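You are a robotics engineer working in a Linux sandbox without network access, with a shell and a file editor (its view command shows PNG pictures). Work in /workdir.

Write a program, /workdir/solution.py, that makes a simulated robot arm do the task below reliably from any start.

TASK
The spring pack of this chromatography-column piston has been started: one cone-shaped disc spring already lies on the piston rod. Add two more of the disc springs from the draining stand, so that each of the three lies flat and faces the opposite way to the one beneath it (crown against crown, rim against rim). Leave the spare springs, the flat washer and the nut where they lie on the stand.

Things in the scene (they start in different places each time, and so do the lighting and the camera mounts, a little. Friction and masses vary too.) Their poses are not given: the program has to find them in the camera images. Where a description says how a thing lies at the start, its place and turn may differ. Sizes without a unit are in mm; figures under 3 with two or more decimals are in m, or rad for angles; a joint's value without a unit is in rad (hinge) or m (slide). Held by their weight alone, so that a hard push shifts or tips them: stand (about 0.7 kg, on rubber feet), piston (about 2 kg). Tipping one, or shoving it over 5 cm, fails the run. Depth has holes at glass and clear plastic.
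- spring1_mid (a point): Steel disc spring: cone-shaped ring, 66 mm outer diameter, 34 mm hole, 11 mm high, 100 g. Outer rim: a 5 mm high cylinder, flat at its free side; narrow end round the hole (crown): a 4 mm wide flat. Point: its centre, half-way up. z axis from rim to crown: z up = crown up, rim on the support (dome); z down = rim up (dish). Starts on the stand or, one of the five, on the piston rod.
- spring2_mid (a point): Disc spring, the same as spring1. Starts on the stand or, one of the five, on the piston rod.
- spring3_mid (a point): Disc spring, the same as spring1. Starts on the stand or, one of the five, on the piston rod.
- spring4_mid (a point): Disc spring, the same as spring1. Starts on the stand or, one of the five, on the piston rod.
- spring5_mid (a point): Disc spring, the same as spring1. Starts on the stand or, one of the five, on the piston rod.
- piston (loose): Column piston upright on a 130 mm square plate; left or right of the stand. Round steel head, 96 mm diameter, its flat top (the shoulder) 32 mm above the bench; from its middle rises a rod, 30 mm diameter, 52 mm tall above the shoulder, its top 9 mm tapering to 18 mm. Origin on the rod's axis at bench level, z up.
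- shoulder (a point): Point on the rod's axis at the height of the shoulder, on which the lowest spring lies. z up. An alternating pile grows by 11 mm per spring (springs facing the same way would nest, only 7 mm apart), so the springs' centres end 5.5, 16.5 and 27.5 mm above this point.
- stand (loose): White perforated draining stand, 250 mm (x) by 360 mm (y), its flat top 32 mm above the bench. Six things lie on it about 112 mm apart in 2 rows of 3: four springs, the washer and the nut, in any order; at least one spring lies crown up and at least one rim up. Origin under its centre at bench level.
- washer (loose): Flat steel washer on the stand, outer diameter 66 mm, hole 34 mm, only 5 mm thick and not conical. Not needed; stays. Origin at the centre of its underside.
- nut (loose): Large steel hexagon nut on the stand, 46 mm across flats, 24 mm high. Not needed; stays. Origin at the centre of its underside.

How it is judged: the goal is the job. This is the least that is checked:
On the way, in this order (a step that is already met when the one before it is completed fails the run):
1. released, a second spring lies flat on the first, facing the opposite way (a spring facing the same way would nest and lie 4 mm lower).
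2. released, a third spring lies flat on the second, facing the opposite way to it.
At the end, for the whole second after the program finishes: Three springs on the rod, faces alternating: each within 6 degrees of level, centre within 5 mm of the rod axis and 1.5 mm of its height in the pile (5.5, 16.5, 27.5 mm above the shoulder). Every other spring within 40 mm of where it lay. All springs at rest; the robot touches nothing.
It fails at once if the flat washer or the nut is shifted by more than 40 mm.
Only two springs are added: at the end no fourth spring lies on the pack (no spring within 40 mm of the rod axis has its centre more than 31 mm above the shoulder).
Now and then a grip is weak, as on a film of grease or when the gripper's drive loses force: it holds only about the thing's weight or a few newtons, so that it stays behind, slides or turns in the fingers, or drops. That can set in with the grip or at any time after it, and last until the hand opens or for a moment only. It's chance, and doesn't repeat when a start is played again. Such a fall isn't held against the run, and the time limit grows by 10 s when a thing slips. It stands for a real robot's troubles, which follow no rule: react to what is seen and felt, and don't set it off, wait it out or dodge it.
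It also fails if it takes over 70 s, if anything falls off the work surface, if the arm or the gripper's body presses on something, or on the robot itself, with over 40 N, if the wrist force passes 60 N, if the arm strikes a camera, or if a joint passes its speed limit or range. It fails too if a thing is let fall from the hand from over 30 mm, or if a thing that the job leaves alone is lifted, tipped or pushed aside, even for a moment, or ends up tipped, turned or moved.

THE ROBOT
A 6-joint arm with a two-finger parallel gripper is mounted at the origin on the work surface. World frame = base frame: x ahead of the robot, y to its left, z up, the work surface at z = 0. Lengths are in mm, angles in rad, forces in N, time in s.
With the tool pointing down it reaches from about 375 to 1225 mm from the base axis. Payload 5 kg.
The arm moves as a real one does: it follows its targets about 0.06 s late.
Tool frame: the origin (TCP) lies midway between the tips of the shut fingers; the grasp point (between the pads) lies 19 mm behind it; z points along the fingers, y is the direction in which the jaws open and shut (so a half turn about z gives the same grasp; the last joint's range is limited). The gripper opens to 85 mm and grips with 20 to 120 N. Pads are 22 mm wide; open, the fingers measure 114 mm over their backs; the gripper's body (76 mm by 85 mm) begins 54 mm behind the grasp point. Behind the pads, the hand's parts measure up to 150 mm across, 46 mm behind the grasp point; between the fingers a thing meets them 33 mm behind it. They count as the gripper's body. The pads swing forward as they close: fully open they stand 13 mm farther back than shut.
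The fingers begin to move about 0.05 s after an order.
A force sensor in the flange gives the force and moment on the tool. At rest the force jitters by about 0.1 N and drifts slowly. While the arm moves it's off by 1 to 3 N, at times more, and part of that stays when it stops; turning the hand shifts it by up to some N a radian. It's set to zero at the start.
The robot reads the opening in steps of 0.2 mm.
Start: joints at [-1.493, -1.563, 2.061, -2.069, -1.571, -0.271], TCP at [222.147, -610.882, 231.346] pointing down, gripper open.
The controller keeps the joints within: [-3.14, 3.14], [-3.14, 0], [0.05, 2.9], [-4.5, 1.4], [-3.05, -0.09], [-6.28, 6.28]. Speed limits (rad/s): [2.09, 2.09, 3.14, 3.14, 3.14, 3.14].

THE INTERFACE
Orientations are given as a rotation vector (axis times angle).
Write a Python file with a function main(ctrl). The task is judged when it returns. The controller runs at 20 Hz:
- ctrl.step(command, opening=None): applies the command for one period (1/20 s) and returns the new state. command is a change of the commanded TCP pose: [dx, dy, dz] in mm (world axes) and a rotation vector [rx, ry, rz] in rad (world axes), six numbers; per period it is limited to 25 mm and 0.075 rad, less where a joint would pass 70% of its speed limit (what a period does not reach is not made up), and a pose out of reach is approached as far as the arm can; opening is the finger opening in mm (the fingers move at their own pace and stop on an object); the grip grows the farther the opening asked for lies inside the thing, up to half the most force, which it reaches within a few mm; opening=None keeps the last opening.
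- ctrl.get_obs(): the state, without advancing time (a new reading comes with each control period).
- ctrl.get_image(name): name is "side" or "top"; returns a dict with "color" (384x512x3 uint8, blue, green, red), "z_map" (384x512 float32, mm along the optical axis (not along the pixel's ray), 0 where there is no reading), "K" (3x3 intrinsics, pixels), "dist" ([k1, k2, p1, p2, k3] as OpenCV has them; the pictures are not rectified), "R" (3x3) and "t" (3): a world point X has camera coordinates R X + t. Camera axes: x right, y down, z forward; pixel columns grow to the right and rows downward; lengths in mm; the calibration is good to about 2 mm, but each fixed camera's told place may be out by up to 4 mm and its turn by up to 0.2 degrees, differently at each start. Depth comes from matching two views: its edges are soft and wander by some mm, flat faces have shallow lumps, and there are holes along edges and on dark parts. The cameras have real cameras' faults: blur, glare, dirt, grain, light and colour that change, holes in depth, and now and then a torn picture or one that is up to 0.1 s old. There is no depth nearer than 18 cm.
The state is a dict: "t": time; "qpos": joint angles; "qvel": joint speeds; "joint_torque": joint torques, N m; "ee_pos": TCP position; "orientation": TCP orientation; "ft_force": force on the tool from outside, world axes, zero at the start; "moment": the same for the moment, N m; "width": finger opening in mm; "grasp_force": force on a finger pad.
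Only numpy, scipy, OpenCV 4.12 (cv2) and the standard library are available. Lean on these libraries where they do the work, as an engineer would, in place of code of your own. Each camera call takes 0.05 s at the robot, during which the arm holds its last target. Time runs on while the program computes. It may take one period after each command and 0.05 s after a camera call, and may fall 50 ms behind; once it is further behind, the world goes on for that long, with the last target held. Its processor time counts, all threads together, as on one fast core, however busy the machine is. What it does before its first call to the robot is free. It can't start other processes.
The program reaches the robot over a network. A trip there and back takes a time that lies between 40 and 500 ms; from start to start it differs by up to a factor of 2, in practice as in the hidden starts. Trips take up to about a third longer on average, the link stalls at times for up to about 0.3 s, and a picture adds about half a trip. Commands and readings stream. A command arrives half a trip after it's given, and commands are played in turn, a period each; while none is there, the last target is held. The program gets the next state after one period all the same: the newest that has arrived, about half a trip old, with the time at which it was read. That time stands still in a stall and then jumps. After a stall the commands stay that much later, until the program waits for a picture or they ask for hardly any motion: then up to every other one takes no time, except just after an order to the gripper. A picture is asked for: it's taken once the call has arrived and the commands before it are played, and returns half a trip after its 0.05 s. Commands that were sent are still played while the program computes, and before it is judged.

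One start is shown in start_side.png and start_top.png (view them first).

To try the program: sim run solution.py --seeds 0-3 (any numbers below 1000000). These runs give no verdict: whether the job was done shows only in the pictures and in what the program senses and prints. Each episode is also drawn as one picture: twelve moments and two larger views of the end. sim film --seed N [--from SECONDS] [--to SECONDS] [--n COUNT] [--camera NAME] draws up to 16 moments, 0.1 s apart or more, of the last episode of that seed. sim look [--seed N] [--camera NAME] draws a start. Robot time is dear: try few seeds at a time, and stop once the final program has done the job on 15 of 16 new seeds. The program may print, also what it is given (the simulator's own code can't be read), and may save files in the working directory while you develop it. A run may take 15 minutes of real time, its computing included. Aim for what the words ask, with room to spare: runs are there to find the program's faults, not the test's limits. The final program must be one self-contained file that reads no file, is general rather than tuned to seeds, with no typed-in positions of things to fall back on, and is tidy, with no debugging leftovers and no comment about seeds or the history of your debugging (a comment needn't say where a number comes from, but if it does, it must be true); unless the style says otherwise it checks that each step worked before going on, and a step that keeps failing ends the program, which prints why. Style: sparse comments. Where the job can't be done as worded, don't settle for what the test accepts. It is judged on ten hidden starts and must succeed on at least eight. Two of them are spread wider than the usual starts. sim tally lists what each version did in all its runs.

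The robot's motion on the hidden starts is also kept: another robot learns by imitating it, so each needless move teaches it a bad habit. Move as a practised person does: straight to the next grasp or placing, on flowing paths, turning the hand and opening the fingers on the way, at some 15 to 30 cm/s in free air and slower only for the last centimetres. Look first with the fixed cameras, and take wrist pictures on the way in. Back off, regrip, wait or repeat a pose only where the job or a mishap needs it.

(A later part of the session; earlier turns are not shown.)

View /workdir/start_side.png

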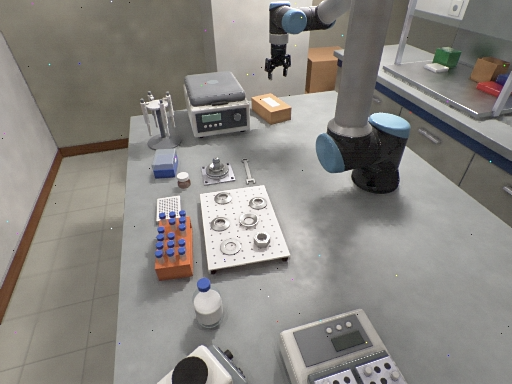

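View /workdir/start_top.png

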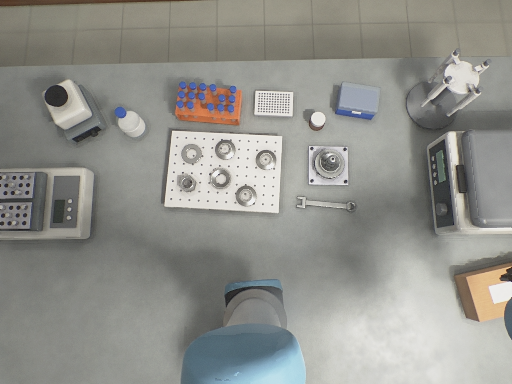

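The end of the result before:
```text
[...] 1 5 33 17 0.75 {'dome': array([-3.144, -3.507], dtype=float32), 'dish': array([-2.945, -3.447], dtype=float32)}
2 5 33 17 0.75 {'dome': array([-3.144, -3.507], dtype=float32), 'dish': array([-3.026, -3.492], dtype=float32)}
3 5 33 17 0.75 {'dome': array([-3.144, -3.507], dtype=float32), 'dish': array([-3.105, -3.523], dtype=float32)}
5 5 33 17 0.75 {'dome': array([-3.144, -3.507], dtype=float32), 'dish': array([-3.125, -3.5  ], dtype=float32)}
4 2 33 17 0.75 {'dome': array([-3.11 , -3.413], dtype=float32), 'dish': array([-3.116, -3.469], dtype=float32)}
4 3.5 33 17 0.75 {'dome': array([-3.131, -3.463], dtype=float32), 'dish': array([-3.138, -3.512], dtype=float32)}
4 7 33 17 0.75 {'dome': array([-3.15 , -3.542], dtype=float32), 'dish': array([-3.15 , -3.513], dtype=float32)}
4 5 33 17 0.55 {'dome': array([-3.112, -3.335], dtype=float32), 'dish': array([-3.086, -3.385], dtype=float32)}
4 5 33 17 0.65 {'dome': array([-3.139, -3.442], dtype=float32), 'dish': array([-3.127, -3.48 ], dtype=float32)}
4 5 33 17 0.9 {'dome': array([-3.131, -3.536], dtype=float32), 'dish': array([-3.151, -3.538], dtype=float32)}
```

```bash
cd /workdir; cat > mk.sh <<'E'
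cat per.py $1 > run_$1
E
cat > e1.py <<'E'

import pickle
class Arm:
    def __init__(s,ctrl):
        s.c=ctrl;s.o=ctrl.get_obs();s.p=s.o['ee_pos'].copy();R=Rotation.from_rotvec(s.o['orientation']).as_matrix();s.yaw=np.arctan2(R[1,1],R[0,1]);s.log=[];s.tag=''
    def step(s,p,yaw=None,op=None):
        yaw=s.yaw if yaw is None else yaw
        s.o=s.c.step(np.r_[p-s.p,0,0,yaw-s.yaw],op);s.p=np.array(p,float);s.yaw=yaw;s.log.append((s.tag,s.p.copy(),op,s.o))
    def move(s,p,yaw=None,op=None,v=250):
        p=np.array(p,float);p0=s.p.copy();y0=s.yaw;yaw=y0 if yaw is None else yaw
        n=int(max(np.linalg.norm(p-p0)/v*1.5,abs(yaw-y0)*1.5,.4)*20)
        for i in range(1,n+1):
            u=i/n;u=u*u*(3-2*u);s.step(p0+(p-p0)*u,y0+(yaw-y0)*u,op)
    def wait(s,n,op=None):
        for _ in range(n):s.step(s.p,None,op)
    def probe(s,d,f,n,v=.25):
        s.wait(6);f0=s.o['ft_force'].copy();d=np.array(d,float)
        for _ in range(n):
            s.step(s.p+d*v)
            if -(s.o['ft_force']-f0)@d>f:break
        s.wait(4)
def look(ctrl):
    top,side=[View([ctrl.get_image(n) for _ in range(3)]) for n in('top','side')]
    H=height_map([top,side]);p,s=find_piston_coarse(H);st=find_stand(H);nut,parts=find_parts(top,st,H)
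    c=find_bolts(top,p,11,53.8)[0].mean(0);S=[]
    for q,s in parts[:5]:
        R={n:[fit_shape(v,[*q,32],[SHAPES[n]],42,sr) for v,sr in((top,((.5,3),(.12,3))),(side,((.6,5),(.15,3))))] for n in('dome','dish')}
        d=np.log([R['dish'][i][0]/R['dome'][i][0] for i in(0,1)]);b='dome' if d.sum()>-.08 else 'dish'
        an=np.linspace(0,6.2,40)[:,None];r=np.arange(22,29.);q=R[b][0][1]
        S.append((np.log(top.sample(q[0]+r*np.cos(an),q[1]+r*np.sin(an),37)).mean(1).std(),b,q,R[b][1][1]))
    S.sort(key=lambda x:x[0])
    return top,side,c,S[1:]
def main(ctrl):
    top,side,c,S=look(ctrl);a=Arm(ctrl);print(c,S,a.yaw,a.o['t'])
    a.move([400,-380,80],-np.pi*.75,66);a.move([400,-380,12]);a.tag='touch66';a.probe([0,0,-1],8,120);a.tag=''
    a.move([400,-380,120],None,82)
    q=min([s for s in S if s[1]=='dome'],key=lambda s:np.linalg.norm(s[2]-c))[2]
    a.move([*q,120]);a.move([*q,30]);a.wait(4);a.tag='close';a.wait(20,55);a.tag='lift'
    ims=[ctrl.get_image(n) for n in('top','side')]
    a.move([*q,100]);a.tag='carry';a.move([*c,100]);a.move([*c,85]);a.wait(4)
    ims+=[ctrl.get_image(n) for n in('top','side')]
    a.tag='down';a.probe([0,0,-1],6,110)
    for d in([1,0,0],[-1,0,0],[0,1,0],[0,-1,0]):
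        p=a.p.copy();a.tag=str(d);a.probe(d,5,40,.15);a.tag='';a.move(p)
    a.tag='seat';a.probe([0,0,-1],8,120);a.tag='open';a.wait(15,80)
    pickle.dump((a.log,ims),open('/workdir/e1.pkl','wb'))
E
sh mk.sh e1.py; sim run run_e1.py --seeds 0; cat > p1.py <<'E'
import pickle,numpy as np,cv2
np.set_printoptions(suppress=True,precision=2,linewidth=170)
L,ims=pickle.load(open('e1.pkl','rb'))
for i,(tag,p,op,o) in enumerate(L):
    nxt=L[min(i+12,len(L)-1)][0]
    if tag and (tag in('close','open','lift') or nxt!=tag or i%4==0):print(tag,'%.2f'%o['t'],p,o['ee_pos']-p,o['ft_force'],o['moment'],round(o['width'],1),round(o['grasp_force'],1))
cv2.imwrite('z.png',cv2.resize(np.vstack([np.hstack([i['color'] for i in ims[k:k+2]]) for k in(0,2)]),None,fx=1.9,fy=1.9,interpolation=cv2.INTER_CUBIC))
E
python3 p1.py
```

View /workdir/z.png

```text
seed 0: ran (39.48 s, 0.2 s of it while the program computed)
  peaks (forces smoothed over 0.04 s; joint_speed as a share of its limit): {'wrist_N': 46.11, 'joint_speed': 0.26}
  printed:
    [ 552.54850721 -172.21460819] [(np.float32(0.08306628), 'dish', array([585.65015861,  28.51643726]), array([577.9249522 ,  35.11726125])), (np.float32(0.20372748), 'dome', array([516.08505811, 280.16831411]), array([513.9998872 , 281.81203223])), (np.float32(0.2073075), 'dome', array([579.47412605, 134.54091016]), array([578.31925616, 137.74527818])), (np.float32(0.22205792), 'dome', array([484.13031373,  49.8789183 ]), array([482.66110678,  50.78502794]))] -2.792775062039391 1.2167
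seed 0 drawn, picture: /workdir/pics/film_33_0.png
1 run
touch66 3.67 [ 400. -380.   12.] [-0.24  0.38  2.82] [-4.51  0.08 -2.29] [0.02 0.17 0.01] 66.1 0.0
touch66 3.87 [ 400. -380.   12.] [-0.05  0.09 -0.19] [-3.91 -0.17 -0.11] [-0.02  0.15  0.01] 66.1 0.0
touch66 4.07 [ 400. -380.   11.] [0.01 0.01 0.71] [-4.06  0.11  0.45] [0.01 0.14 0.03] 66.1 0.0
touch66 4.27 [ 400. -380.   10.] [0.01 0.01 0.71] [-3.72 -0.09  0.08] [0.   0.12 0.02] 66.1 0.0
touch66 4.47 [ 400. -380.    9.] [ 0.   -0.    0.71] [-3.98  0.16 -0.49] [0.01 0.12 0.01] 66.1 0.0
touch66 4.67 [ 400. -380.    8.] [-0.    0.02  0.69] [-4.1  -0.43 -0.27] [0.02 0.13 0.02] 66.1 0.0
touch66 4.87 [ 400. -380.    7.] [0.   0.01 0.7 ] [-4.05 -0.25  0.12] [-0.01  0.14  0.03] 66.1 0.0
touch66 5.07 [ 400. -380.    6.] [ 0.01 -0.01  0.72] [-4.01 -0.27 -0.27] [-0.02  0.14  0.02] 66.1 0.0
touch66 5.27 [ 400. -380.    5.] [0.01 0.01 0.71] [-3.89 -0.51  0.23] [-0.01  0.13 -0.  ] 66.1 0.0
touch66 5.47 [ 400. -380.    4.] [-0.   -0.    0.71] [-4.18 -0.1   0.17] [0.01 0.12 0.01] 66.1 0.0
touch66 5.67 [ 400. -380.    3.] [ 0.01 -0.01  0.72] [-3.79 -0.13  0.36] [0.   0.13 0.  ] 66.1 0.0
touch66 5.87 [ 400. -380.    2.] [ 0.   -0.01  0.72] [-3.81 -0.1   0.17] [0.01 0.12 0.02] 66.1 0.0
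touch66 6.07 [ 400. -380.    1.] [-0.   -0.01  0.71] [-3.86  0.25  0.25] [-0.01  0.11  0.01] 66.1 0.0
touch66 6.27 [ 400. -380.    0.] [0.   0.   0.71] [-4.03 -0.28 -0.16] [0.01 0.14 0.02] 66.1 0.0
touch66 6.47 [ 400. -380.   -1.] [0.   0.02 0.7 ] [-4.1  0.   0.2] [0.01 0.14 0.02] 66.1 0.0
touch66 6.67 [ 400. -380.   -2.] [ 0.   -0.01  0.71] [-3.71  0.03  0.07] [0.02 0.13 0.02] 66.1 0.0
touch66 6.87 [ 400. -380.   -3.] [-0.01  0.01  0.7 ] [-4.13  0.31  0.13] [0.01 0.14 0.03] 66.1 0.0
touch66 7.07 [ 400. -380.   -4.] [0.01 0.01 0.71] [-4.25  0.08  0.13] [0.02 0.13 0.03] 66.1 0.0
touch66 7.27 [ 400. -380.   -5.] [-0.    0.02  0.7 ] [-4.23  0.41 -0.1 ] [0.03 0.14 0.01] 66.1 0.0
touch66 7.32 [ 400.   -380.     -5.25] [0.01 0.   0.72] [-3.82  0.08  0.01] [-0.    0.13  0.01] 66.1 0.0
touch66 7.37 [ 400.  -380.    -5.5] [0.   0.   0.71] [-3.9   0.16 -0.03] [0.   0.14 0.03] 66.1 0.0
touch66 7.42 [ 400.   -380.     -5.75] [-0.    0.01  0.7 ] [-4.19  0.04 -0.05] [-0.01  0.12  0.01] 66.1 0.0
touch66 7.47 [ 400. -380.   -6.] [ 0.   -0.01  0.72] [-3.88 -0.13 -0.09] [0.01 0.12 0.02] 66.1 0.0
touch66 7.52 [ 400.   -380.     -6.25] [-0.    0.01  0.69] [-3.62 -0.02  0.01] [-0.01  0.13  0.03] 66.1 0.0
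touch66 7.57 [ 400.  -380.    -6.5] [ 0.01 -0.    0.72] [-3.6   0.13 -0.02] [0.02 0.11 0.03] 66.1 0.0
touch66 7.62 [ 400.   -380.     -6.75] [-0.01  0.01  0.69] [-3.67  0.24  0.21] [0.01 0.13 0.02] 66.1 0.1
touch66 7.67 [ 400. -380.   -7.] [-0.   -0.06  0.78] [-7.08  5.58 13.26] [ 1.21  1.43 -0.22] 66.1 6.8
touch66 7.72 [ 400. -380.   -7.] [-0.   -0.14  0.68] [-10.34  11.49  26.91] [ 2.74  2.54 -0.27] 66.1 13.5
touch66 7.77 [ 400. -380.   -7.] [ 0.02 -0.16  0.61] [-14.2   16.42  39.21] [ 4.19  3.53 -0.28] 66.1 19.6
touch66 7.82 [ 400. -380.   -7.] [ 0.03 -0.18  0.59] [-15.67  18.51  43.37] [ 4.78  3.91 -0.27] 66.1 21.7
touch66 7.87 [ 400. -380.   -7.] [ 0.04 -0.18  0.61] [-15.04  17.09  40.48] [ 4.45  3.73 -0.28] 66.1 20.3
close 11.97 [484.13  49.88  30.  ] [-0.21  0.04 -0.33] [-3.63  0.03 -0.14] [0.   0.12 0.03] 82.1 0.0
close 12.02 [484.13  49.88  30.  ] [-0.1   0.02 -0.18] [-3.68 -0.26 -0.33] [0.   0.13 0.02] 82.1 0.0
close 12.07 [484.13  49.88  30.  ] [-0.03  0.01 -0.08] [-3.52 -0.32 -0.27] [0.01 0.12 0.03] 81.5 0.0
close 12.12 [484.13  49.88  30.  ] [ 0.01  0.   -0.03] [-3.66 -0.06 -0.18] [0.01 0.13 0.02] 75.2 0.0
close 12.17 [484.13  49.88  30.  ] [ 0.   -0.   -0.02] [-5.39 -2.07  0.96] [-0.5   0.56  0.02] 68.4 0.9
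close 12.22 [484.13  49.88  30.  ] [ 0.21 -0.05  0.16] [-17.96   2.19  47.09] [0.8  4.03 0.06] 61.6 56.3
close 12.27 [484.13  49.88  30.  ] [ 0.9  -0.19  0.71] [-11.13   1.72  25.69] [0.58 2.09 0.05] 60.8 58.7
close 12.32 [484.13  49.88  30.  ] [ 0.94 -0.21  0.77] [-10.83   1.8   24.6 ] [0.52 2.01 0.04] 60.7 58.9
close 12.37 [484.13  49.88  30.  ] [ 0.93 -0.21  0.8 ] [-10.59   1.75  24.42] [0.51 1.99 0.05] 60.7 59.0
close 12.42 [484.13  49.88  30.  ] [ 0.92 -0.2   0.79] [-10.77   1.73  24.07] [0.51 1.95 0.04] 60.7 59.0
close 12.47 [484.13  49.88  30.  ] [ 0.93 -0.21  0.79] [-10.66   1.87  24.32] [0.51 1.97 0.03] 60.7 59.0
close 12.52 [484.13  49.88  30.  ] [ 0.92 -0.2   0.79] [-10.54   1.72  24.04] [0.51 1.95 0.06] 60.7 59.0
close 12.57 [484.13  49.88  30.  ] [ 0.92 -0.2   0.79] [-10.62   1.82  24.12] [0.51 1.95 0.05] 60.7 59.0
close 12.62 [484.13  49.88  30.  ] [ 0.92 -0.2   0.78] [-10.53   1.71  24.3 ] [0.5  1.96 0.05] 60.7 59.0
close 12.67 [484.13  49.88  30.  ] [ 0.92 -0.21  0.79] [-10.82   1.64  24.26] [0.5  1.96 0.05] 60.7 59.0
close 12.72 [484.13  49.88  30.  ] [ 0.93 -0.2   0.8 ] [-10.7    1.88  24.06] [0.51 1.95 0.07] 60.7 59.0
close 12.77 [484.13  49.88  30.  ] [ 0.92 -0.21  0.8 ] [-10.59   1.63  24.26] [0.49 1.96 0.04] 60.7 59.0
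close 12.82 [484.13  49.88  30.  ] [ 0.92 -0.2   0.78] [-10.63   1.74  24.05] [0.5  1.95 0.05] 60.7 59.0
close 12.87 [484.13  49.88  30.  ] [ 0.93 -0.2   0.79] [-10.68   1.69  24.24] [0.51 1.94 0.05] 60.7 59.0
close 12.92 [484.13  49.88  30.  ] [ 0.92 -0.19  0.79] [-10.7    1.73  24.17] [0.51 1.95 0.04] 60.7 59.0
lift 13.32 [484.13  49.88  33.01] [ 0.93 -0.21 -2.22] [-10.68   1.68  24.12] [0.51 1.95 0.04] 60.7 59.0
lift 13.38 [484.13  49.88  40.94] [  0.93  -0.2  -10.12] [-9.86  1.83 23.6 ] [0.51 1.79 0.05] 60.7 59.0
lift 13.43 [484.13  49.88  52.15] [  0.57  -0.14 -20.38] [-3.74  0.79 -2.55] [0.01 0.09 0.03] 60.1 64.9
lift 13.47 [484.13  49.88  65.  ] [ -0.35   0.05 -29.32] [-5.99  0.32 -2.37] [-0.01  0.33  0.02] 59.9 64.7
lift 13.53 [484.13  49.88  77.85] [ -0.54   0.1  -34.94] [-4.73  1.12 -4.25] [0.02 0.15 0.02] 59.9 64.7
lift 13.57 [484.13  49.88  89.06] [ -0.57   0.11 -35.44] [-3.89 -0.12 -3.5 ] [-0.    0.13  0.01] 59.9 64.7
lift 13.62 [484.13  49.88  96.99] [ -0.36   0.08 -30.7 ] [-5.    0.02 -2.95] [-0.01  0.1  -0.  ] 59.9 64.8
lift 13.68 [484.13  49.88 100.  ] [ -0.07   0.03 -21.04] [-3.15  0.15 -0.16] [-0.01  0.1   0.02] 59.9 64.8
carry 13.82 [486.48  42.26 100.  ] [-1.65  7.22  0.23] [-4.55  0.19  0.39] [0.06 0.14 0.02] 59.9 64.8
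carry 14.03 [495.54  12.84 100.  ] [-7.13 22.84 -0.03] [-5.43  0.36 -1.21] [0.11 0.19 0.03] 59.9 64.8
carry 14.22 [508.95 -30.67 100.  ] [-9.95 32.12 -0.1 ] [-3.71  1.38 -1.43] [0.1  0.15 0.03] 59.9 64.8
carry 14.43 [524.02 -79.6  100.  ] [-10.83  35.14  -0.07] [-4.76  0.42 -1.9 ] [0.02 0.16 0.02] 59.9 64.8
carry 14.62 [ 538.09 -125.28  100.  ] [-9.84 31.99 -0.05] [-4.31 -0.53 -1.39] [-0.02  0.12  0.03] 59.9 64.8
carry 14.82 [ 548.49 -159.04  100.  ] [-6.97 22.6  -0.05] [-5.17  0.3  -0.9 ] [-0.05  0.11  0.  ] 59.9 64.8
carry 15.03 [ 552.55 -172.21  100.  ] [-2.19  7.08 -0.  ] [-4.21 -0.98 -1.69] [-0.09  0.09  0.01] 59.9 64.8
carry 15.07 [ 552.55 -172.21   99.36] [-0.99  3.15  0.63] [-4.14 -0.25 -0.55] [-0.11  0.07  0.02] 59.9 64.8
carry 15.12 [ 552.55 -172.21   97.66] [-0.27  0.83  2.3 ] [-4.32 -0.34 -1.  ] [-0.12  0.1   0.03] 59.9 64.8
carry 15.18 [ 552.55 -172.21   95.25] [ 0.01 -0.05  4.52] [-4.12 -0.23 -0.64] [-0.08  0.1   0.02] 59.9 64.8
carry 15.22 [ 552.55 -172.21   92.5 ] [ 0.09 -0.18  6.47] [-3.96  0.22 -0.39] [-0.01  0.11  0.02] 59.9 64.8
carry 15.28 [ 552.55 -172.21   89.75] [ 0.09 -0.13  7.51] [-3.79 -0.03 -0.84] [-0.01  0.12  0.03] 59.9 64.8
carry 15.32 [ 552.55 -172.21   87.34] [ 0.06 -0.06  7.52] [-4.63  0.24 -1.29] [0.01 0.14 0.01] 59.9 64.8
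carry 15.38 [ 552.55 -172.21   85.64] [-0.01  0.    6.46] [-3.58 -0.68 -0.82] [-0.01  0.14  0.02] 59.9 64.8
carry 15.43 [ 552.55 -172.21   85.  ] [-0.05  0.05  4.4 ] [-3.25  0.08 -0.86] [-0.    0.12  0.  ] 59.9 64.8
carry 15.47 [ 552.55 -172.21   85.  ] [-0.12  0.07  2.07] [-4.18 -0.12 -1.32] [-0.02  0.14  0.03] 59.9 64.8
carry 15.53 [ 552.55 -172.21   85.  ] [-0.17  0.11  0.51] [-4.3  -0.24 -1.73] [0.01 0.14 0.02] 59.9 64.8
carry 15.57 [ 552.55 -172.21   85.  ] [-0.22  0.15 -0.17] [-4.01 -0.52 -1.12] [-0.    0.12  0.02] 59.9 64.8
carry 15.62 [ 552.55 -172.21   85.  ] [-0.16  0.11 -0.22] [-3.43 -0.05 -1.12] [0.01 0.1  0.02] 59.9 64.8
down 16.18 [ 552.55 -172.21   85.  ] [-0.07  0.08 -0.09] [-3.76 -0.09 -1.13] [0.   0.11 0.01] 59.9 64.8
down 16.38 [ 552.55 -172.21   84.5 ] [-0.07  0.05  0.42] [-3.79 -0.   -0.96] [0.   0.15 0.02] 59.9 64.8
down 16.58 [ 552.55 -172.21   83.5 ] [-0.06  0.04  0.65] [-3.66  0.08 -1.14] [-0.    0.12  0.02] 59.9 64.8
down 16.78 [ 552.55 -172.21   82.5 ] [-0.07  0.05  0.63] [-3.96  0.1  -1.21] [-0.    0.12  0.01] 59.9 64.8
down 16.98 [ 552.55 -172.21   81.5 ] [-0.08  0.06  0.64] [-3.55 -0.08 -0.88] [-0.    0.13  0.03] 59.9 64.8
down 17.18 [ 552.55 -172.21   80.5 ] [-0.06  0.05  0.64] [-4.06  0.04 -0.93] [-0.01  0.13  0.02] 59.9 64.8
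down 17.38 [ 552.55 -172.21   79.5 ] [-0.05  0.06  0.65] [-3.75 -0.41 -1.11] [-0.01  0.13  0.02] 59.9 64.8
down 17.58 [ 552.55 -172.21   78.5 ] [-0.06  0.05  0.63] [-4.14 -0.33 -1.42] [-0.01  0.14  0.03] 59.9 64.8
down 17.78 [ 552.55 -172.21   77.5 ] [-0.06  0.06  0.63] [-4.34 -0.08 -1.19] [0.01 0.13 0.03] 59.9 64.8
down 17.98 [ 552.55 -172.21   76.5 ] [-0.07  0.06  0.64] [-4.3   0.16 -1.03] [0.   0.13 0.  ] 59.9 64.8
down 18.18 [ 552.55 -172.21   75.5 ] [-0.07  0.05  0.64] [-3.92 -0.16 -1.23] [-0.    0.14  0.03] 59.9 64.8
down 18.38 [ 552.55 -172.21   74.5 ] [-0.08  0.06  0.63] [-3.59  0.05 -0.74] [-0.02  0.13  0.03] 59.9 64.8
down 18.58 [ 552.55 -172.21   73.5 ] [-0.06  0.05  0.64] [-3.89 -0.15 -0.61] [-0.01  0.09  0.02] 59.9 64.8
down 18.78 [ 552.55 -172.21   72.5 ] [-0.08  0.06  0.63] [-4.01  0.17 -0.8 ] [0.01 0.13 0.01] 59.9 64.8
down 18.98 [ 552.55 -172.21   71.5 ] [-0.07  0.06  0.63] [-3.68 -0.37 -1.21] [-0.01  0.12  0.02] 59.9 64.8
down 19.18 [ 552.55 -172.21   70.5 ] [-0.06  0.06  0.64] [-4.12 -0.17 -0.74] [0.   0.11 0.01] 59.9 64.8
down 19.38 [ 552.55 -172.21   69.5 ] [-0.07  0.06  0.63] [-4.19  0.03 -1.21] [-0.01  0.13  0.01] 59.9 64.8
down 19.58 [ 552.55 -172.21   68.5 ] [-0.08  0.07  0.63] [-3.49  0.24 -1.03] [0.01 0.12 0.02] 59.9 64.8
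down 19.78 [ 552.55 -172.21   67.5 ] [-0.09 -0.01  0.67] [-5.39 -0.71  1.36] [-0.28  0.66  0.02] 59.9 65.4
down 19.98 [ 552.55 -172.21   66.5 ] [-0.23 -0.04  0.59] [-6.99 -2.07 -0.06] [-0.56  0.99  0.03] 59.9 65.0
down 20.18 [ 552.55 -172.21   65.5 ] [-0.27 -0.05  0.57] [-7.37 -2.15  0.11] [-0.67  1.13  0.03] 59.9 65.0
down 20.38 [ 552.55 -172.21   64.5 ] [-0.29 -0.06  0.56] [-7.68 -2.71  0.09] [-0.73  1.23  0.03] 59.9 65.1
down 20.58 [ 552.55 -172.21   63.5 ] [-0.3  -0.07  0.57] [-7.63 -2.76  0.16] [-0.78  1.28  0.03] 59.9 65.1
down 20.78 [ 552.55 -172.21   62.5 ] [-0.31 -0.08  0.57] [-8.25 -2.97  0.25] [-0.81  1.32  0.04] 59.9 65.1
down 20.98 [ 552.55 -172.21   61.5 ] [-0.3  -0.09  0.58] [-8.21 -3.15  0.3 ] [-0.81  1.33  0.04] 59.9 65.1
down 21.18 [ 552.55 -172.21   60.5 ] [-0.3  -0.08  0.57] [-8.22 -2.72  0.38] [-0.81  1.32  0.03] 59.9 65.1
down 21.38 [ 552.55 -172.21   59.5 ] [-0.31 -0.09  0.57] [-8.36 -2.61  0.34] [-0.81  1.32  0.01] 59.9 65.1
down 21.43 [ 552.55 -172.21   59.25] [-0.32 -0.08  0.55] [-8.19 -2.62  0.31] [-0.79  1.33  0.06] 59.9 65.1
down 21.48 [ 552.55 -172.21   59.  ] [-0.31 -0.1   0.57] [-8.29 -2.61  0.28] [-0.81  1.32  0.05] 59.9 65.1
down 21.53 [ 552.55 -172.21   58.75] [-0.31 -0.09  0.57] [-8.45 -2.34  0.28] [-0.81  1.33  0.04] 59.9 65.1
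down 21.58 [ 552.55 -172.21   58.5 ] [-0.3  -0.08  0.58] [-8.27 -2.53 -0.11] [-0.81  1.31  0.03] 59.9 65.1
down 21.63 [ 552.55 -172.21   58.25] [-0.31 -0.08  0.56] [-8.03 -2.74 -0.16] [-0.82  1.32  0.04] 59.9 65.1
down 21.68 [ 552.55 -172.21   58.  ] [-0.3  -0.07  0.57] [-8.   -2.47 -0.21] [-0.8   1.32  0.05] 59.9 65.1
down 21.73 [ 552.55 -172.21   57.75] [-0.31 -0.08  0.57] [-8.03 -2.52 -0.09] [-0.78  1.33  0.03] 59.9 65.1
down 21.78 [ 552.55 -172.21   57.5 ] [-0.32 -0.08  0.55] [-7.79 -2.36  0.12] [-0.8   1.31  0.05] 59.9 65.1
down 21.83 [ 552.55 -172.21   57.5 ] [-0.31 -0.08  0.33] [-7.78 -2.38  0.27] [-0.79  1.33  0.04] 59.9 65.1
down 21.88 [ 552.55 -172.21   57.5 ] [-0.32 -0.1   0.07] [-8.04 -2.76  0.53] [-0.82  1.31  0.03] 59.9 65.1
down 21.93 [ 552.55 -172.21   57.5 ] [-0.32 -0.07 -0.12] [-7.86 -2.71  0.51] [-0.82  1.29  0.03] 59.9 65.1
down 21.98 [ 552.55 -172.21   57.5 ] [-0.3  -0.09 -0.15] [-8.15 -2.6   0.47] [-0.79  1.33  0.03] 59.9 65.1
[1, 0, 0] 22.18 [ 552.55 -172.21   57.5 ] [-0.31 -0.07 -0.15] [-8.16 -2.56  0.16] [-0.81  1.33  0.05] 59.9 65.1
[1, 0, 0] 22.38 [ 552.85 -172.21   57.5 ] [-0.62 -0.07 -0.16] [-8.08 -2.75  0.27] [-0.79  1.33  0.02] 59.9 65.1
[1, 0, 0] 22.58 [ 553.45 -172.21   57.5 ] [-0.81  0.02 -0.21] [-8.44 -1.66 -0.19] [-0.52  1.4   0.02] 59.9 64.9
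[1, 0, 0] 22.78 [ 554.05 -172.21   57.5 ] [-0.85  0.06 -0.26] [-8.41 -1.46 -0.89] [-0.39  1.4   0.03] 59.9 64.8
[1, 0, 0] 22.98 [ 554.65 -172.21   57.5 ] [-0.88  0.09 -0.28] [-8.76 -1.06 -0.74] [-0.32  1.42  0.01] 59.9 64.8
[1, 0, 0] 23.18 [ 555.25 -172.21   57.5 ] [-0.9   0.13 -0.31] [-9.06 -0.88 -0.8 ] [-0.25  1.46  0.02] 59.9 64.8
[1, 0, 0] 23.38 [ 555.85 -172.21   57.5 ] [-0.92  0.15 -0.32] [-8.85 -0.61 -0.73] [-0.18  1.46  0.03] 59.9 64.8
[1, 0, 0] 23.58 [ 556.45 -172.21   57.5 ] [-0.91  0.17 -0.33] [-8.56 -0.37 -0.79] [-0.13  1.46  0.01] 59.9 64.7
[1, 0, 0] 23.78 [ 557.05 -172.21   57.5 ] [-0.93  0.18 -0.34] [-8.67 -0.38 -0.49] [-0.1   1.47  0.02] 59.9 64.7
[1, 0, 0] 23.93 [ 557.5  -172.21   57.5 ] [-0.93  0.19 -0.34] [-8.72 -0.32 -1.01] [-0.07  1.46  0.03] 59.9 64.7
[1, 0, 0] 23.98 [ 557.65 -172.21   57.5 ] [-0.93  0.19 -0.34] [-8.96 -0.38 -0.81] [-0.07  1.47  0.02] 59.9 64.7
[1, 0, 0] 24.03 [ 557.8  -172.21   57.5 ] [-0.91  0.19 -0.32] [-9.05 -0.41 -1.09] [-0.07  1.47  0.02] 59.9 64.8
[1, 0, 0] 24.08 [ 557.95 -172.21   57.5 ] [-0.93  0.18 -0.33] [-8.8  -0.36 -1.09] [-0.08  1.48  0.  ] 59.9 64.7
[1, 0, 0] 24.13 [ 558.1  -172.21   57.5 ] [-0.94  0.18 -0.34] [-8.73 -0.21 -1.05] [-0.04  1.46  0.02] 59.9 64.8
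[1, 0, 0] 24.18 [ 558.25 -172.21   57.5 ] [-0.95  0.2  -0.35] [-8.87 -0.27 -0.87] [-0.03  1.47  0.03] 59.9 64.8
[1, 0, 0] 24.23 [ 558.4  -172.21   57.5 ] [-0.92  0.2  -0.33] [-8.61 -0.29 -0.85] [-0.05  1.46  0.02] 59.9 64.7
[1, 0, 0] 24.28 [ 558.55 -172.21   57.5 ] [-0.94  0.19 -0.34] [-8.47 -0.13 -0.83] [-0.05  1.47  0.02] 59.9 64.8
[1, 0, 0] 24.33 [ 558.55 -172.21   57.5 ] [-0.78  0.2  -0.34] [-8.71 -0.56 -0.64] [-0.05  1.47  0.02] 59.9 64.8
[1, 0, 0] 24.38 [ 558.55 -172.21   57.5 ] [-0.63  0.19 -0.34] [-8.83 -0.52 -0.84] [-0.05  1.46  0.01] 59.9 64.8
[1, 0, 0] 24.43 [ 558.55 -172.21   57.5 ] [-0.51  0.19 -0.33] [-8.42 -0.49 -0.69] [-0.04  1.43  0.  ] 59.9 64.7
[1, 0, 0] 24.48 [ 558.55 -172.21   57.5 ] [-0.48  0.2  -0.34] [-8.72 -0.31 -1.  ] [-0.03  1.47  0.01] 59.9 64.7
[-1, 0, 0] 24.98 [ 552.55 -172.21   57.5 ] [ 0.54 -0.06  0.13] [ 0.08 -0.36 -2.  ] [-0.03 -1.01  0.02] 59.9 65.0
[-1, 0, 0] 25.18 [ 552.55 -172.21   57.5 ] [ 0.28 -0.07  0.16] [ 0.41 -0.26 -2.13] [-0.02 -1.03  0.01] 59.9 65.0
[-1, 0, 0] 25.38 [ 551.95 -172.21   57.5 ] [ 0.75 -0.06  0.16] [ 0.71 -0.13 -2.41] [-0.01 -1.12  0.03] 59.9 65.0
[-1, 0, 0] 25.58 [ 551.35 -172.21   57.5 ] [ 0.73 -0.06  0.16] [ 1.16 -0.24 -2.27] [-0.01 -1.13  0.03] 59.9 65.0
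[-1, 0, 0] 25.78 [ 550.75 -172.21   57.5 ] [ 0.73 -0.07  0.15] [ 0.86  0.09 -1.66] [-0.01 -1.13  0.  ] 59.9 65.0
[-1, 0, 0] 25.98 [ 550.15 -172.21   57.5 ] [ 0.74 -0.06  0.16] [ 0.71 -0.08 -1.52] [-0.02 -1.12 -0.  ] 59.9 65.0
[-1, 0, 0] 26.18 [ 549.55 -172.21   57.5 ] [ 0.72 -0.05  0.15] [ 0.76 -0.2  -1.81] [-0.03 -1.13  0.02] 59.9 65.0
[-1, 0, 0] 26.38 [ 548.95 -172.21   57.5 ] [ 0.72 -0.05  0.14] [ 0.46 -0.6  -2.13] [-0.02 -1.12  0.01] 59.9 65.0
[-1, 0, 0] 26.58 [ 548.35 -172.21   57.5 ] [ 0.73 -0.07  0.14] [ 0.4  -0.35 -1.99] [-0.03 -1.11  0.03] 59.9 65.0
[-1, 0, 0] 26.78 [ 547.75 -172.21   57.5 ] [ 0.72 -0.06  0.14] [ 0.66 -0.69 -2.07] [-0.01 -1.11  0.02] 59.9 65.0
[-1, 0, 0] 26.83 [ 547.6  -172.21   57.5 ] [ 0.73 -0.05  0.15] [ 0.42 -0.41 -2.05] [-0.02 -1.12  0.02] 59.9 65.0
[-1, 0, 0] 26.88 [ 547.45 -172.21   57.5 ] [ 0.71 -0.06  0.14] [ 0.39 -0.42 -2.13] [-0.04 -1.11  0.02] 59.9 65.0
[-1, 0, 0] 26.92 [ 547.3  -172.21   57.5 ] [ 0.77 -0.05  0.15] [ 0.61 -0.34 -2.23] [-0.03 -1.12  0.01] 59.9 65.0
[-1, 0, 0] 26.92 [ 547.15 -172.21   57.5 ] [ 0.92 -0.05  0.15] [ 0.61 -0.34 -2.23] [-0.03 -1.12  0.01] 59.9 65.0
[-1, 0, 0] 26.92 [ 547.   -172.21   57.5 ] [ 1.07 -0.05  0.15] [ 0.61 -0.34 -2.23] [-0.03 -1.12  0.01] 59.9 65.0
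[-1, 0, 0] 26.92 [ 546.85 -172.21   57.5 ] [ 1.22 -0.05  0.15] [ 0.61 -0.34 -2.23] [-0.03 -1.12  0.01] 59.9 65.0
[-1, 0, 0] 27.13 [ 546.7  -172.21   57.5 ] [ 1.04 -0.06  0.16] [ 0.69 -0.35 -2.18] [-0.02 -1.11  0.02] 59.9 65.0
[-1, 0, 0] 27.18 [ 546.55 -172.21   57.5 ] [ 1.2  -0.05  0.15] [ 0.68 -0.29 -2.18] [-0.02 -1.1   0.  ] 59.9 65.0
[-1, 0, 0] 27.23 [ 546.55 -172.21   57.5 ] [ 1.07 -0.08  0.15] [ 0.79 -0.04 -2.43] [-0.01 -1.12  0.02] 59.9 65.0
[-1, 0, 0] 27.28 [ 546.55 -172.21   57.5 ] [ 0.81 -0.07  0.16] [ 0.86 -0.23 -2.45] [-0.03 -1.07 -0.  ] 59.9 65.0
[-1, 0, 0] 27.33 [ 546.55 -172.21   57.5 ] [ 0.51 -0.06  0.15] [ 0.78 -0.06 -2.57] [-0.03 -1.09  0.02] 59.9 65.0
[-1, 0, 0] 27.38 [ 546.55 -172.21   57.5 ] [ 0.32 -0.06  0.15] [ 0.59 -0.29 -2.23] [-0.03 -1.07  0.01] 59.9 65.0
[0, 1, 0] 27.98 [ 552.55 -172.21   57.5 ] [-0.42  0.15 -0.28] [-9.33 -0.33  0.02] [-0.09  1.5   0.04] 59.9 65.2
[0, 1, 0] 28.18 [ 552.55 -171.91   57.5 ] [-0.43 -0.15 -0.28] [-8.9  -0.24 -0.08] [-0.1   1.41  0.02] 59.9 65.2
[0, 1, 0] 28.38 [ 552.55 -171.31   57.5 ] [-0.42 -0.39 -0.25] [-8.05 -2.11 -1.09] [-0.59  1.23  0.06] 59.9 64.9
[0, 1, 0] 28.58 [ 552.55 -170.71   57.5 ] [-0.33 -0.47 -0.2 ] [-7.22 -3.12 -1.68] [-0.87  1.06  0.04] 59.9 64.9
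[0, 1, 0] 28.78 [ 552.55 -170.11   57.5 ] [-0.27 -0.53 -0.15] [-7.04 -3.37 -1.18] [-0.96  0.97  0.06] 59.9 64.9
[0, 1, 0] 28.98 [ 552.55 -169.51   57.5 ] [-0.2  -0.59 -0.08] [-6.38 -3.78 -1.35] [-1.08  0.83  0.05] 59.9 65.0
[0, 1, 0] 29.18 [ 552.55 -168.91   57.5 ] [-0.17 -0.61 -0.06] [-6.46 -4.3  -1.36] [-1.15  0.76  0.06] 59.9 65.0
[0, 1, 0] 29.38 [ 552.55 -168.31   57.5 ] [-0.14 -0.64 -0.03] [-5.91 -4.58 -1.43] [-1.18  0.67  0.05] 59.9 65.0
[0, 1, 0] 29.58 [ 552.55 -167.71   57.5 ] [-0.11 -0.66 -0.02] [-5.86 -4.33 -1.47] [-1.21  0.57  0.03] 59.9 65.1
[0, 1, 0] 29.73 [ 552.55 -167.26   57.5 ] [-0.06 -0.69  0.01] [-5.21 -4.54 -1.58] [-1.26  0.49  0.05] 59.9 65.1
[0, 1, 0] 29.78 [ 552.55 -167.11   57.5 ] [-0.04 -0.69  0.03] [-5.28 -4.27 -1.52] [-1.25  0.46  0.06] 59.9 65.1
[0, 1, 0] 29.83 [ 552.55 -166.96   57.5 ] [-0.05 -0.68  0.03] [-5.11 -4.39 -1.73] [-1.24  0.44  0.06] 59.9 65.1
[0, 1, 0] 29.88 [ 552.55 -166.81   57.5 ] [-0.05 -0.69  0.03] [-5.04 -4.49 -1.63] [-1.25  0.43  0.06] 59.9 65.1
[0, 1, 0] 29.93 [ 552.55 -166.66   57.5 ] [-0.03 -0.68  0.04] [-4.94 -4.38 -1.55] [-1.26  0.38  0.05] 59.9 65.1
[0, 1, 0] 29.98 [ 552.55 -166.51   57.5 ] [-0.02 -0.69  0.03] [-4.56 -4.31 -1.48] [-1.25  0.39  0.03] 59.9 65.1
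[0, 1, 0] 30.03 [ 552.55 -166.36   57.5 ] [-0.03 -0.7   0.03] [-4.81 -4.71 -1.57] [-1.28  0.33  0.05] 59.9 65.1
[0, 1, 0] 30.08 [ 552.55 -166.21   57.5 ] [-0.01 -0.71  0.04] [-4.57 -4.76 -1.55] [-1.27  0.34  0.06] 59.9 65.1
[0, 1, 0] 30.13 [ 552.55 -166.21   57.5 ] [-0.01 -0.57  0.05] [-4.92 -4.66 -1.39] [-1.27  0.33  0.05] 59.9 65.1
[0, 1, 0] 30.15 [ 552.55 -166.21   57.5 ] [ 0.01 -0.51  0.06] [-4.87 -4.76 -1.27] [-1.26  0.33  0.04] 59.9 65.1
[0, 1, 0] 30.15 [ 552.55 -166.21   57.5 ] [ 0.01 -0.51  0.06] [-4.87 -4.76 -1.27] [-1.26  0.33  0.04] 59.9 65.1
[0, 1, 0] 30.15 [ 552.55 -166.21   57.5 ] [ 0.01 -0.51  0.06] [-4.87 -4.76 -1.27] [-1.26  0.33  0.04] 59.9 65.1
[0, -1, 0] 30.78 [ 552.55 -172.21   57.5 ] [-0.17  1.34 -0.19] [-4.33  5.48 -0.46] [1.35 0.21 0.  ] 59.9 65.1
[0, -1, 0] 30.98 [ 552.55 -172.21   57.5 ] [-0.21  0.41 -0.24] [-3.98  4.48 -0.12] [ 1.27  0.14 -0.01] 59.9 65.1
[0, -1, 0] 31.18 [ 552.55 -172.81   57.5 ] [-0.22  0.92 -0.26] [-4.06  5.01 -0.1 ] [1.37 0.15 0.  ] 59.9 65.1
[0, -1, 0] 31.38 [ 552.55 -173.41   57.5 ] [-0.22  0.9  -0.25] [-3.86  5.05 -0.42] [ 1.36  0.14 -0.01] 59.9 65.1
[0, -1, 0] 31.58 [ 552.55 -174.01   57.5 ] [-0.21  0.9  -0.25] [-4.11  5.   -0.49] [ 1.37  0.15 -0.  ] 59.9 65.1
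[0, -1, 0] 31.78 [ 552.55 -174.61   57.5 ] [-0.22  0.89 -0.26] [-3.82  5.12 -0.47] [1.37 0.13 0.01] 59.9 65.1
[0, -1, 0] 31.98 [ 552.55 -175.21   57.5 ] [-0.21  0.9  -0.26] [-3.79  5.07 -0.36] [ 1.37  0.13 -0.01] 59.9 65.1
[0, -1, 0] 32.18 [ 552.55 -175.81   57.5 ] [-0.2   0.91 -0.25] [-3.75  4.91 -0.2 ] [1.36 0.13 0.  ] 59.9 65.1
[0, -1, 0] 32.38 [ 552.55 -176.41   57.5 ] [-0.22  0.91 -0.25] [-3.93  5.13 -0.47] [1.36 0.13 0.  ] 59.9 65.1
[0, -1, 0] 32.58 [ 552.55 -177.01   57.5 ] [-0.2   0.89 -0.24] [-3.88  5.18 -0.49] [1.36 0.14 0.  ] 59.9 65.1
[0, -1, 0] 32.63 [ 552.55 -177.16   57.5 ] [-0.2   0.9  -0.24] [-3.81  4.63 -0.45] [ 1.36  0.14 -0.01] 59.9 65.1
[0, -1, 0] 32.68 [ 552.55 -177.31   57.5 ] [-0.21  0.91 -0.25] [-4.03  4.81 -0.22] [ 1.37  0.13 -0.  ] 59.9 65.1
[0, -1, 0] 32.73 [ 552.55 -177.46   57.5 ] [-0.2   0.89 -0.24] [-3.99  4.92 -0.31] [1.37 0.15 0.01] 59.9 65.1
[0, -1, 0] 32.78 [ 552.55 -177.61   57.5 ] [-0.19  0.9  -0.24] [-4.12  4.84  0.04] [ 1.36  0.14 -0.  ] 59.9 65.1
[0, -1, 0] 32.83 [ 552.55 -177.76   57.5 ] [-0.22  0.91 -0.25] [-4.24  4.91 -0.24] [1.37 0.14 0.01] 59.9 65.1
[0, -1, 0] 32.88 [ 552.55 -177.91   57.5 ] [-0.2   0.9  -0.25] [-4.1   4.84 -0.18] [ 1.39  0.14 -0.02] 59.9 65.1
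[0, -1, 0] 32.93 [ 552.55 -178.06   57.5 ] [-0.22  0.91 -0.26] [-4.32  4.71 -0.12] [1.38 0.13 0.02] 59.9 65.1
[0, -1, 0] 32.98 [ 552.55 -178.21   57.5 ] [-0.2   0.89 -0.25] [-4.34  5.02 -0.07] [1.36 0.15 0.  ] 59.9 65.1
[0, -1, 0] 33.03 [ 552.55 -178.21   57.5 ] [-0.2   0.75 -0.24] [-4.34  4.94 -0.15] [ 1.37  0.14 -0.01] 59.9 65.1
[0, -1, 0] 33.08 [ 552.55 -178.21   57.5 ] [-0.21  0.61 -0.25] [-4.12  5.09 -0.03] [1.37 0.14 0.  ] 59.9 65.1
[0, -1, 0] 33.13 [ 552.55 -178.21   57.5 ] [-0.2   0.48 -0.24] [-4.01  5.02 -0.34] [1.32 0.16 0.01] 59.9 65.1
[0, -1, 0] 33.18 [ 552.55 -178.21   57.5 ] [-0.2   0.41 -0.24] [-4.14  5.25 -0.09] [1.37 0.14 0.  ] 59.9 65.1
seat 33.78 [ 552.55 -172.21   57.5 ] [-0.01 -0.22  0.03] [-4.31 -4.39 -2.22] [-1.21  0.24  0.02] 59.9 65.0
seat 33.98 [ 552.55 -172.21   57.  ] [-0.01 -0.24  0.53] [-4.18 -4.06 -1.86] [-1.13  0.22  0.05] 59.9 65.1
seat 34.18 [ 552.55 -172.21   56.  ] [ 0.02 -0.26  0.84] [-4.98 -3.73 -0.33] [-1.06  0.39  0.03] 59.9 65.3
seat 34.38 [ 552.55 -172.21   55.  ] [ 0.02 -0.26  0.83] [-4.78 -4.12 -0.03] [-1.08  0.39  0.03] 59.9 65.3
seat 34.58 [ 552.55 -172.21   54.  ] [ 0.03 -0.28  0.85] [-4.8  -4.16 -0.09] [-1.08  0.39  0.03] 59.9 65.3
seat 34.78 [ 552.55 -172.21   53.  ] [ 0.03 -0.26  0.83] [-4.51 -3.67  0.18] [-1.07  0.4   0.01] 59.9 65.3
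seat 34.98 [ 552.55 -172.21   52.  ] [ 0.02 -0.27  0.86] [-4.77 -3.9  -0.31] [-1.06  0.39  0.03] 59.9 65.3
seat 35.18 [ 552.55 -172.21   51.  ] [ 0.02 -0.26  0.84] [-4.94 -3.66 -0.1 ] [-1.07  0.4   0.03] 59.9 65.3
seat 35.38 [ 552.55 -172.21   50.  ] [ 0.   -0.27  0.83] [-4.69 -3.83  0.01] [-1.07  0.39  0.03] 59.9 65.3
seat 35.58 [ 552.55 -172.21   49.  ] [ 0.02 -0.27  0.85] [-4.7  -4.27 -0.  ] [-1.07  0.39  0.03] 59.9 65.3
seat 35.78 [ 552.55 -172.21   48.  ] [ 0.03 -0.27  0.85] [-4.84 -3.98 -0.12] [-1.07  0.4   0.05] 59.9 65.3
seat 35.98 [ 552.55 -172.21   47.  ] [ 0.03 -0.26  0.85] [-4.95 -3.9   0.39] [-1.05  0.38  0.02] 59.9 65.3
seat 36.18 [ 552.55 -172.21   46.  ] [ 0.02 -0.28  0.85] [-4.88 -3.86  0.18] [-1.06  0.39  0.03] 59.9 65.3
seat 36.38 [ 552.55 -172.21   45.  ] [ 0.02 -0.26  0.84] [-5.09 -3.79 -0.32] [-1.06  0.41  0.04] 59.9 65.3
seat 36.58 [ 552.55 -172.21   44.  ] [ 0.02 -0.28  0.85] [-4.87 -3.62  0.21] [-1.06  0.4   0.02] 59.9 65.3
seat 36.78 [ 552.55 -172.21   43.  ] [ 0.04 -0.28  0.86] [-5.18 -3.61  0.  ] [-1.04  0.42  0.02] 59.9 65.3
seat 36.83 [ 552.55 -172.21   42.75] [ 0.02 -0.26  0.84] [-5.01 -3.69  0.25] [-1.07  0.39  0.03] 59.9 65.3
seat 36.88 [ 552.55 -172.21   42.5 ] [ 0.02 -0.26  0.84] [-4.93 -3.47  0.1 ] [-1.06  0.4   0.03] 59.9 65.3
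seat 36.93 [ 552.55 -172.21   42.25] [ 0.03 -0.26  0.84] [-4.72 -3.12 -0.2 ] [-1.06  0.41  0.04] 59.9 65.3
seat 36.98 [ 552.55 -172.21   42.  ] [ 0.03 -0.27  0.85] [-4.54 -3.44  0.22] [-1.05  0.39  0.03] 59.9 65.3
seat 37.03 [ 552.55 -172.21   41.75] [ 0.02 -0.27  0.85] [-4.58 -3.96 -0.37] [-1.08  0.39  0.04] 59.9 65.3
seat 37.08 [ 552.55 -172.21   41.5 ] [ 0.03 -0.27  0.85] [-4.99 -3.78  0.38] [-1.01  0.41  0.03] 59.9 65.5
seat 37.13 [ 552.55 -172.21   41.25] [ 0.06 -0.28  0.88] [-6.88 -2.39  6.6 ] [-0.6   0.98  0.02] 59.9 66.7
seat 37.18 [ 552.55 -172.21   41.25] [ 0.2  -0.35  0.81] [-7.82 -1.35 11.39] [-0.32  1.25  0.03] 59.9 68.0
seat 37.23 [ 552.55 -172.21   41.25] [ 0.34 -0.43  0.72] [-8.7  -0.57 15.57] [-0.08  1.5   0.02] 59.9 69.0
seat 37.28 [ 552.55 -172.21   41.25] [ 0.48 -0.5   0.68] [-9.23 -0.22 17.44] [0.06 1.7  0.03] 59.9 69.7
seat 37.33 [ 552.55 -172.21   41.25] [ 0.5  -0.52  0.68] [-9.48 -0.22 17.11] [0.02 1.71 0.02] 59.9 69.7
open 37.38 [ 552.55 -172.21   41.25] [ 0.5  -0.51  0.7 ] [-9.21 -0.5  16.72] [-0.    1.67  0.02] 59.9 69.6
open 37.43 [ 552.55 -172.21   41.25] [ 0.49 -0.52  0.69] [-9.13 -0.49 16.63] [-0.02  1.63  0.02] 59.9 69.5
open 37.48 [ 552.55 -172.21   41.25] [ 0.5  -0.52  0.68] [-9.15 -0.62 16.42] [-0.03  1.63  0.04] 59.9 69.5
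open 37.53 [ 552.55 -172.21   41.25] [ 0.18 -0.28  0.32] [-4.14 -0.54 -0.33] [-0.03  0.16  0.03] 65.9 0.1
open 37.58 [ 552.55 -172.21   41.25] [ 0.04 -0.06  0.1 ] [-3.95 -0.21 -0.12] [0.   0.15 0.03] 72.7 0.0
open 37.63 [ 552.55 -172.21   41.25] [-0.02 -0.    0.02] [-3.76 -0.42  0.22] [-0.    0.13  0.01] 79.0 0.0
open 37.68 [ 552.55 -172.21   41.25] [-0.01  0.    0.01] [-3.99 -0.29  0.05] [-0.01  0.12  0.01] 79.9 0.0
open 37.73 [ 552.55 -172.21   41.25] [-0.02  0.03 -0.01] [-4.01 -0.25  0.13] [-0.01  0.13  0.02] 79.9 0.0
open 37.78 [ 552.55 -172.21   41.25] [-0.01 -0.    0.01] [-3.91 -0.4   0.09] [-0.01  0.13  0.02] 79.9 0.0
open 37.83 [ 552.55 -172.21   41.25] [-0.    0.01  0.  ] [-3.85 -0.29  0.18] [-0.02  0.12  0.01] 79.9 0.0
open 37.88 [ 552.55 -172.21   41.25] [-0.01  0.02 -0.  ] [-4.18 -0.32  0.07] [0.   0.13 0.02] 79.9 0.0
open 37.93 [ 552.55 -172.21   41.25] [-0.    0.02  0.01] [-4.   -0.41  0.06] [-0.    0.14  0.03] 79.9 0.0
open 37.98 [ 552.55 -172.21   41.25] [-0.01  0.01 -0.  ] [-3.92 -0.47  0.14] [-0.02  0.11  0.01] 79.9 0.0
open 38.03 [ 552.55 -172.21   41.25] [-0.02  0.02 -0.01] [-3.84 -0.24 -0.01] [-0.    0.12  0.02] 79.9 0.0
open 38.08 [ 552.55 -172.21   41.25] [-0.03  0.02 -0.02] [-4.05 -0.25  0.2 ] [-0.02  0.13  0.02] 79.9 0.0
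```

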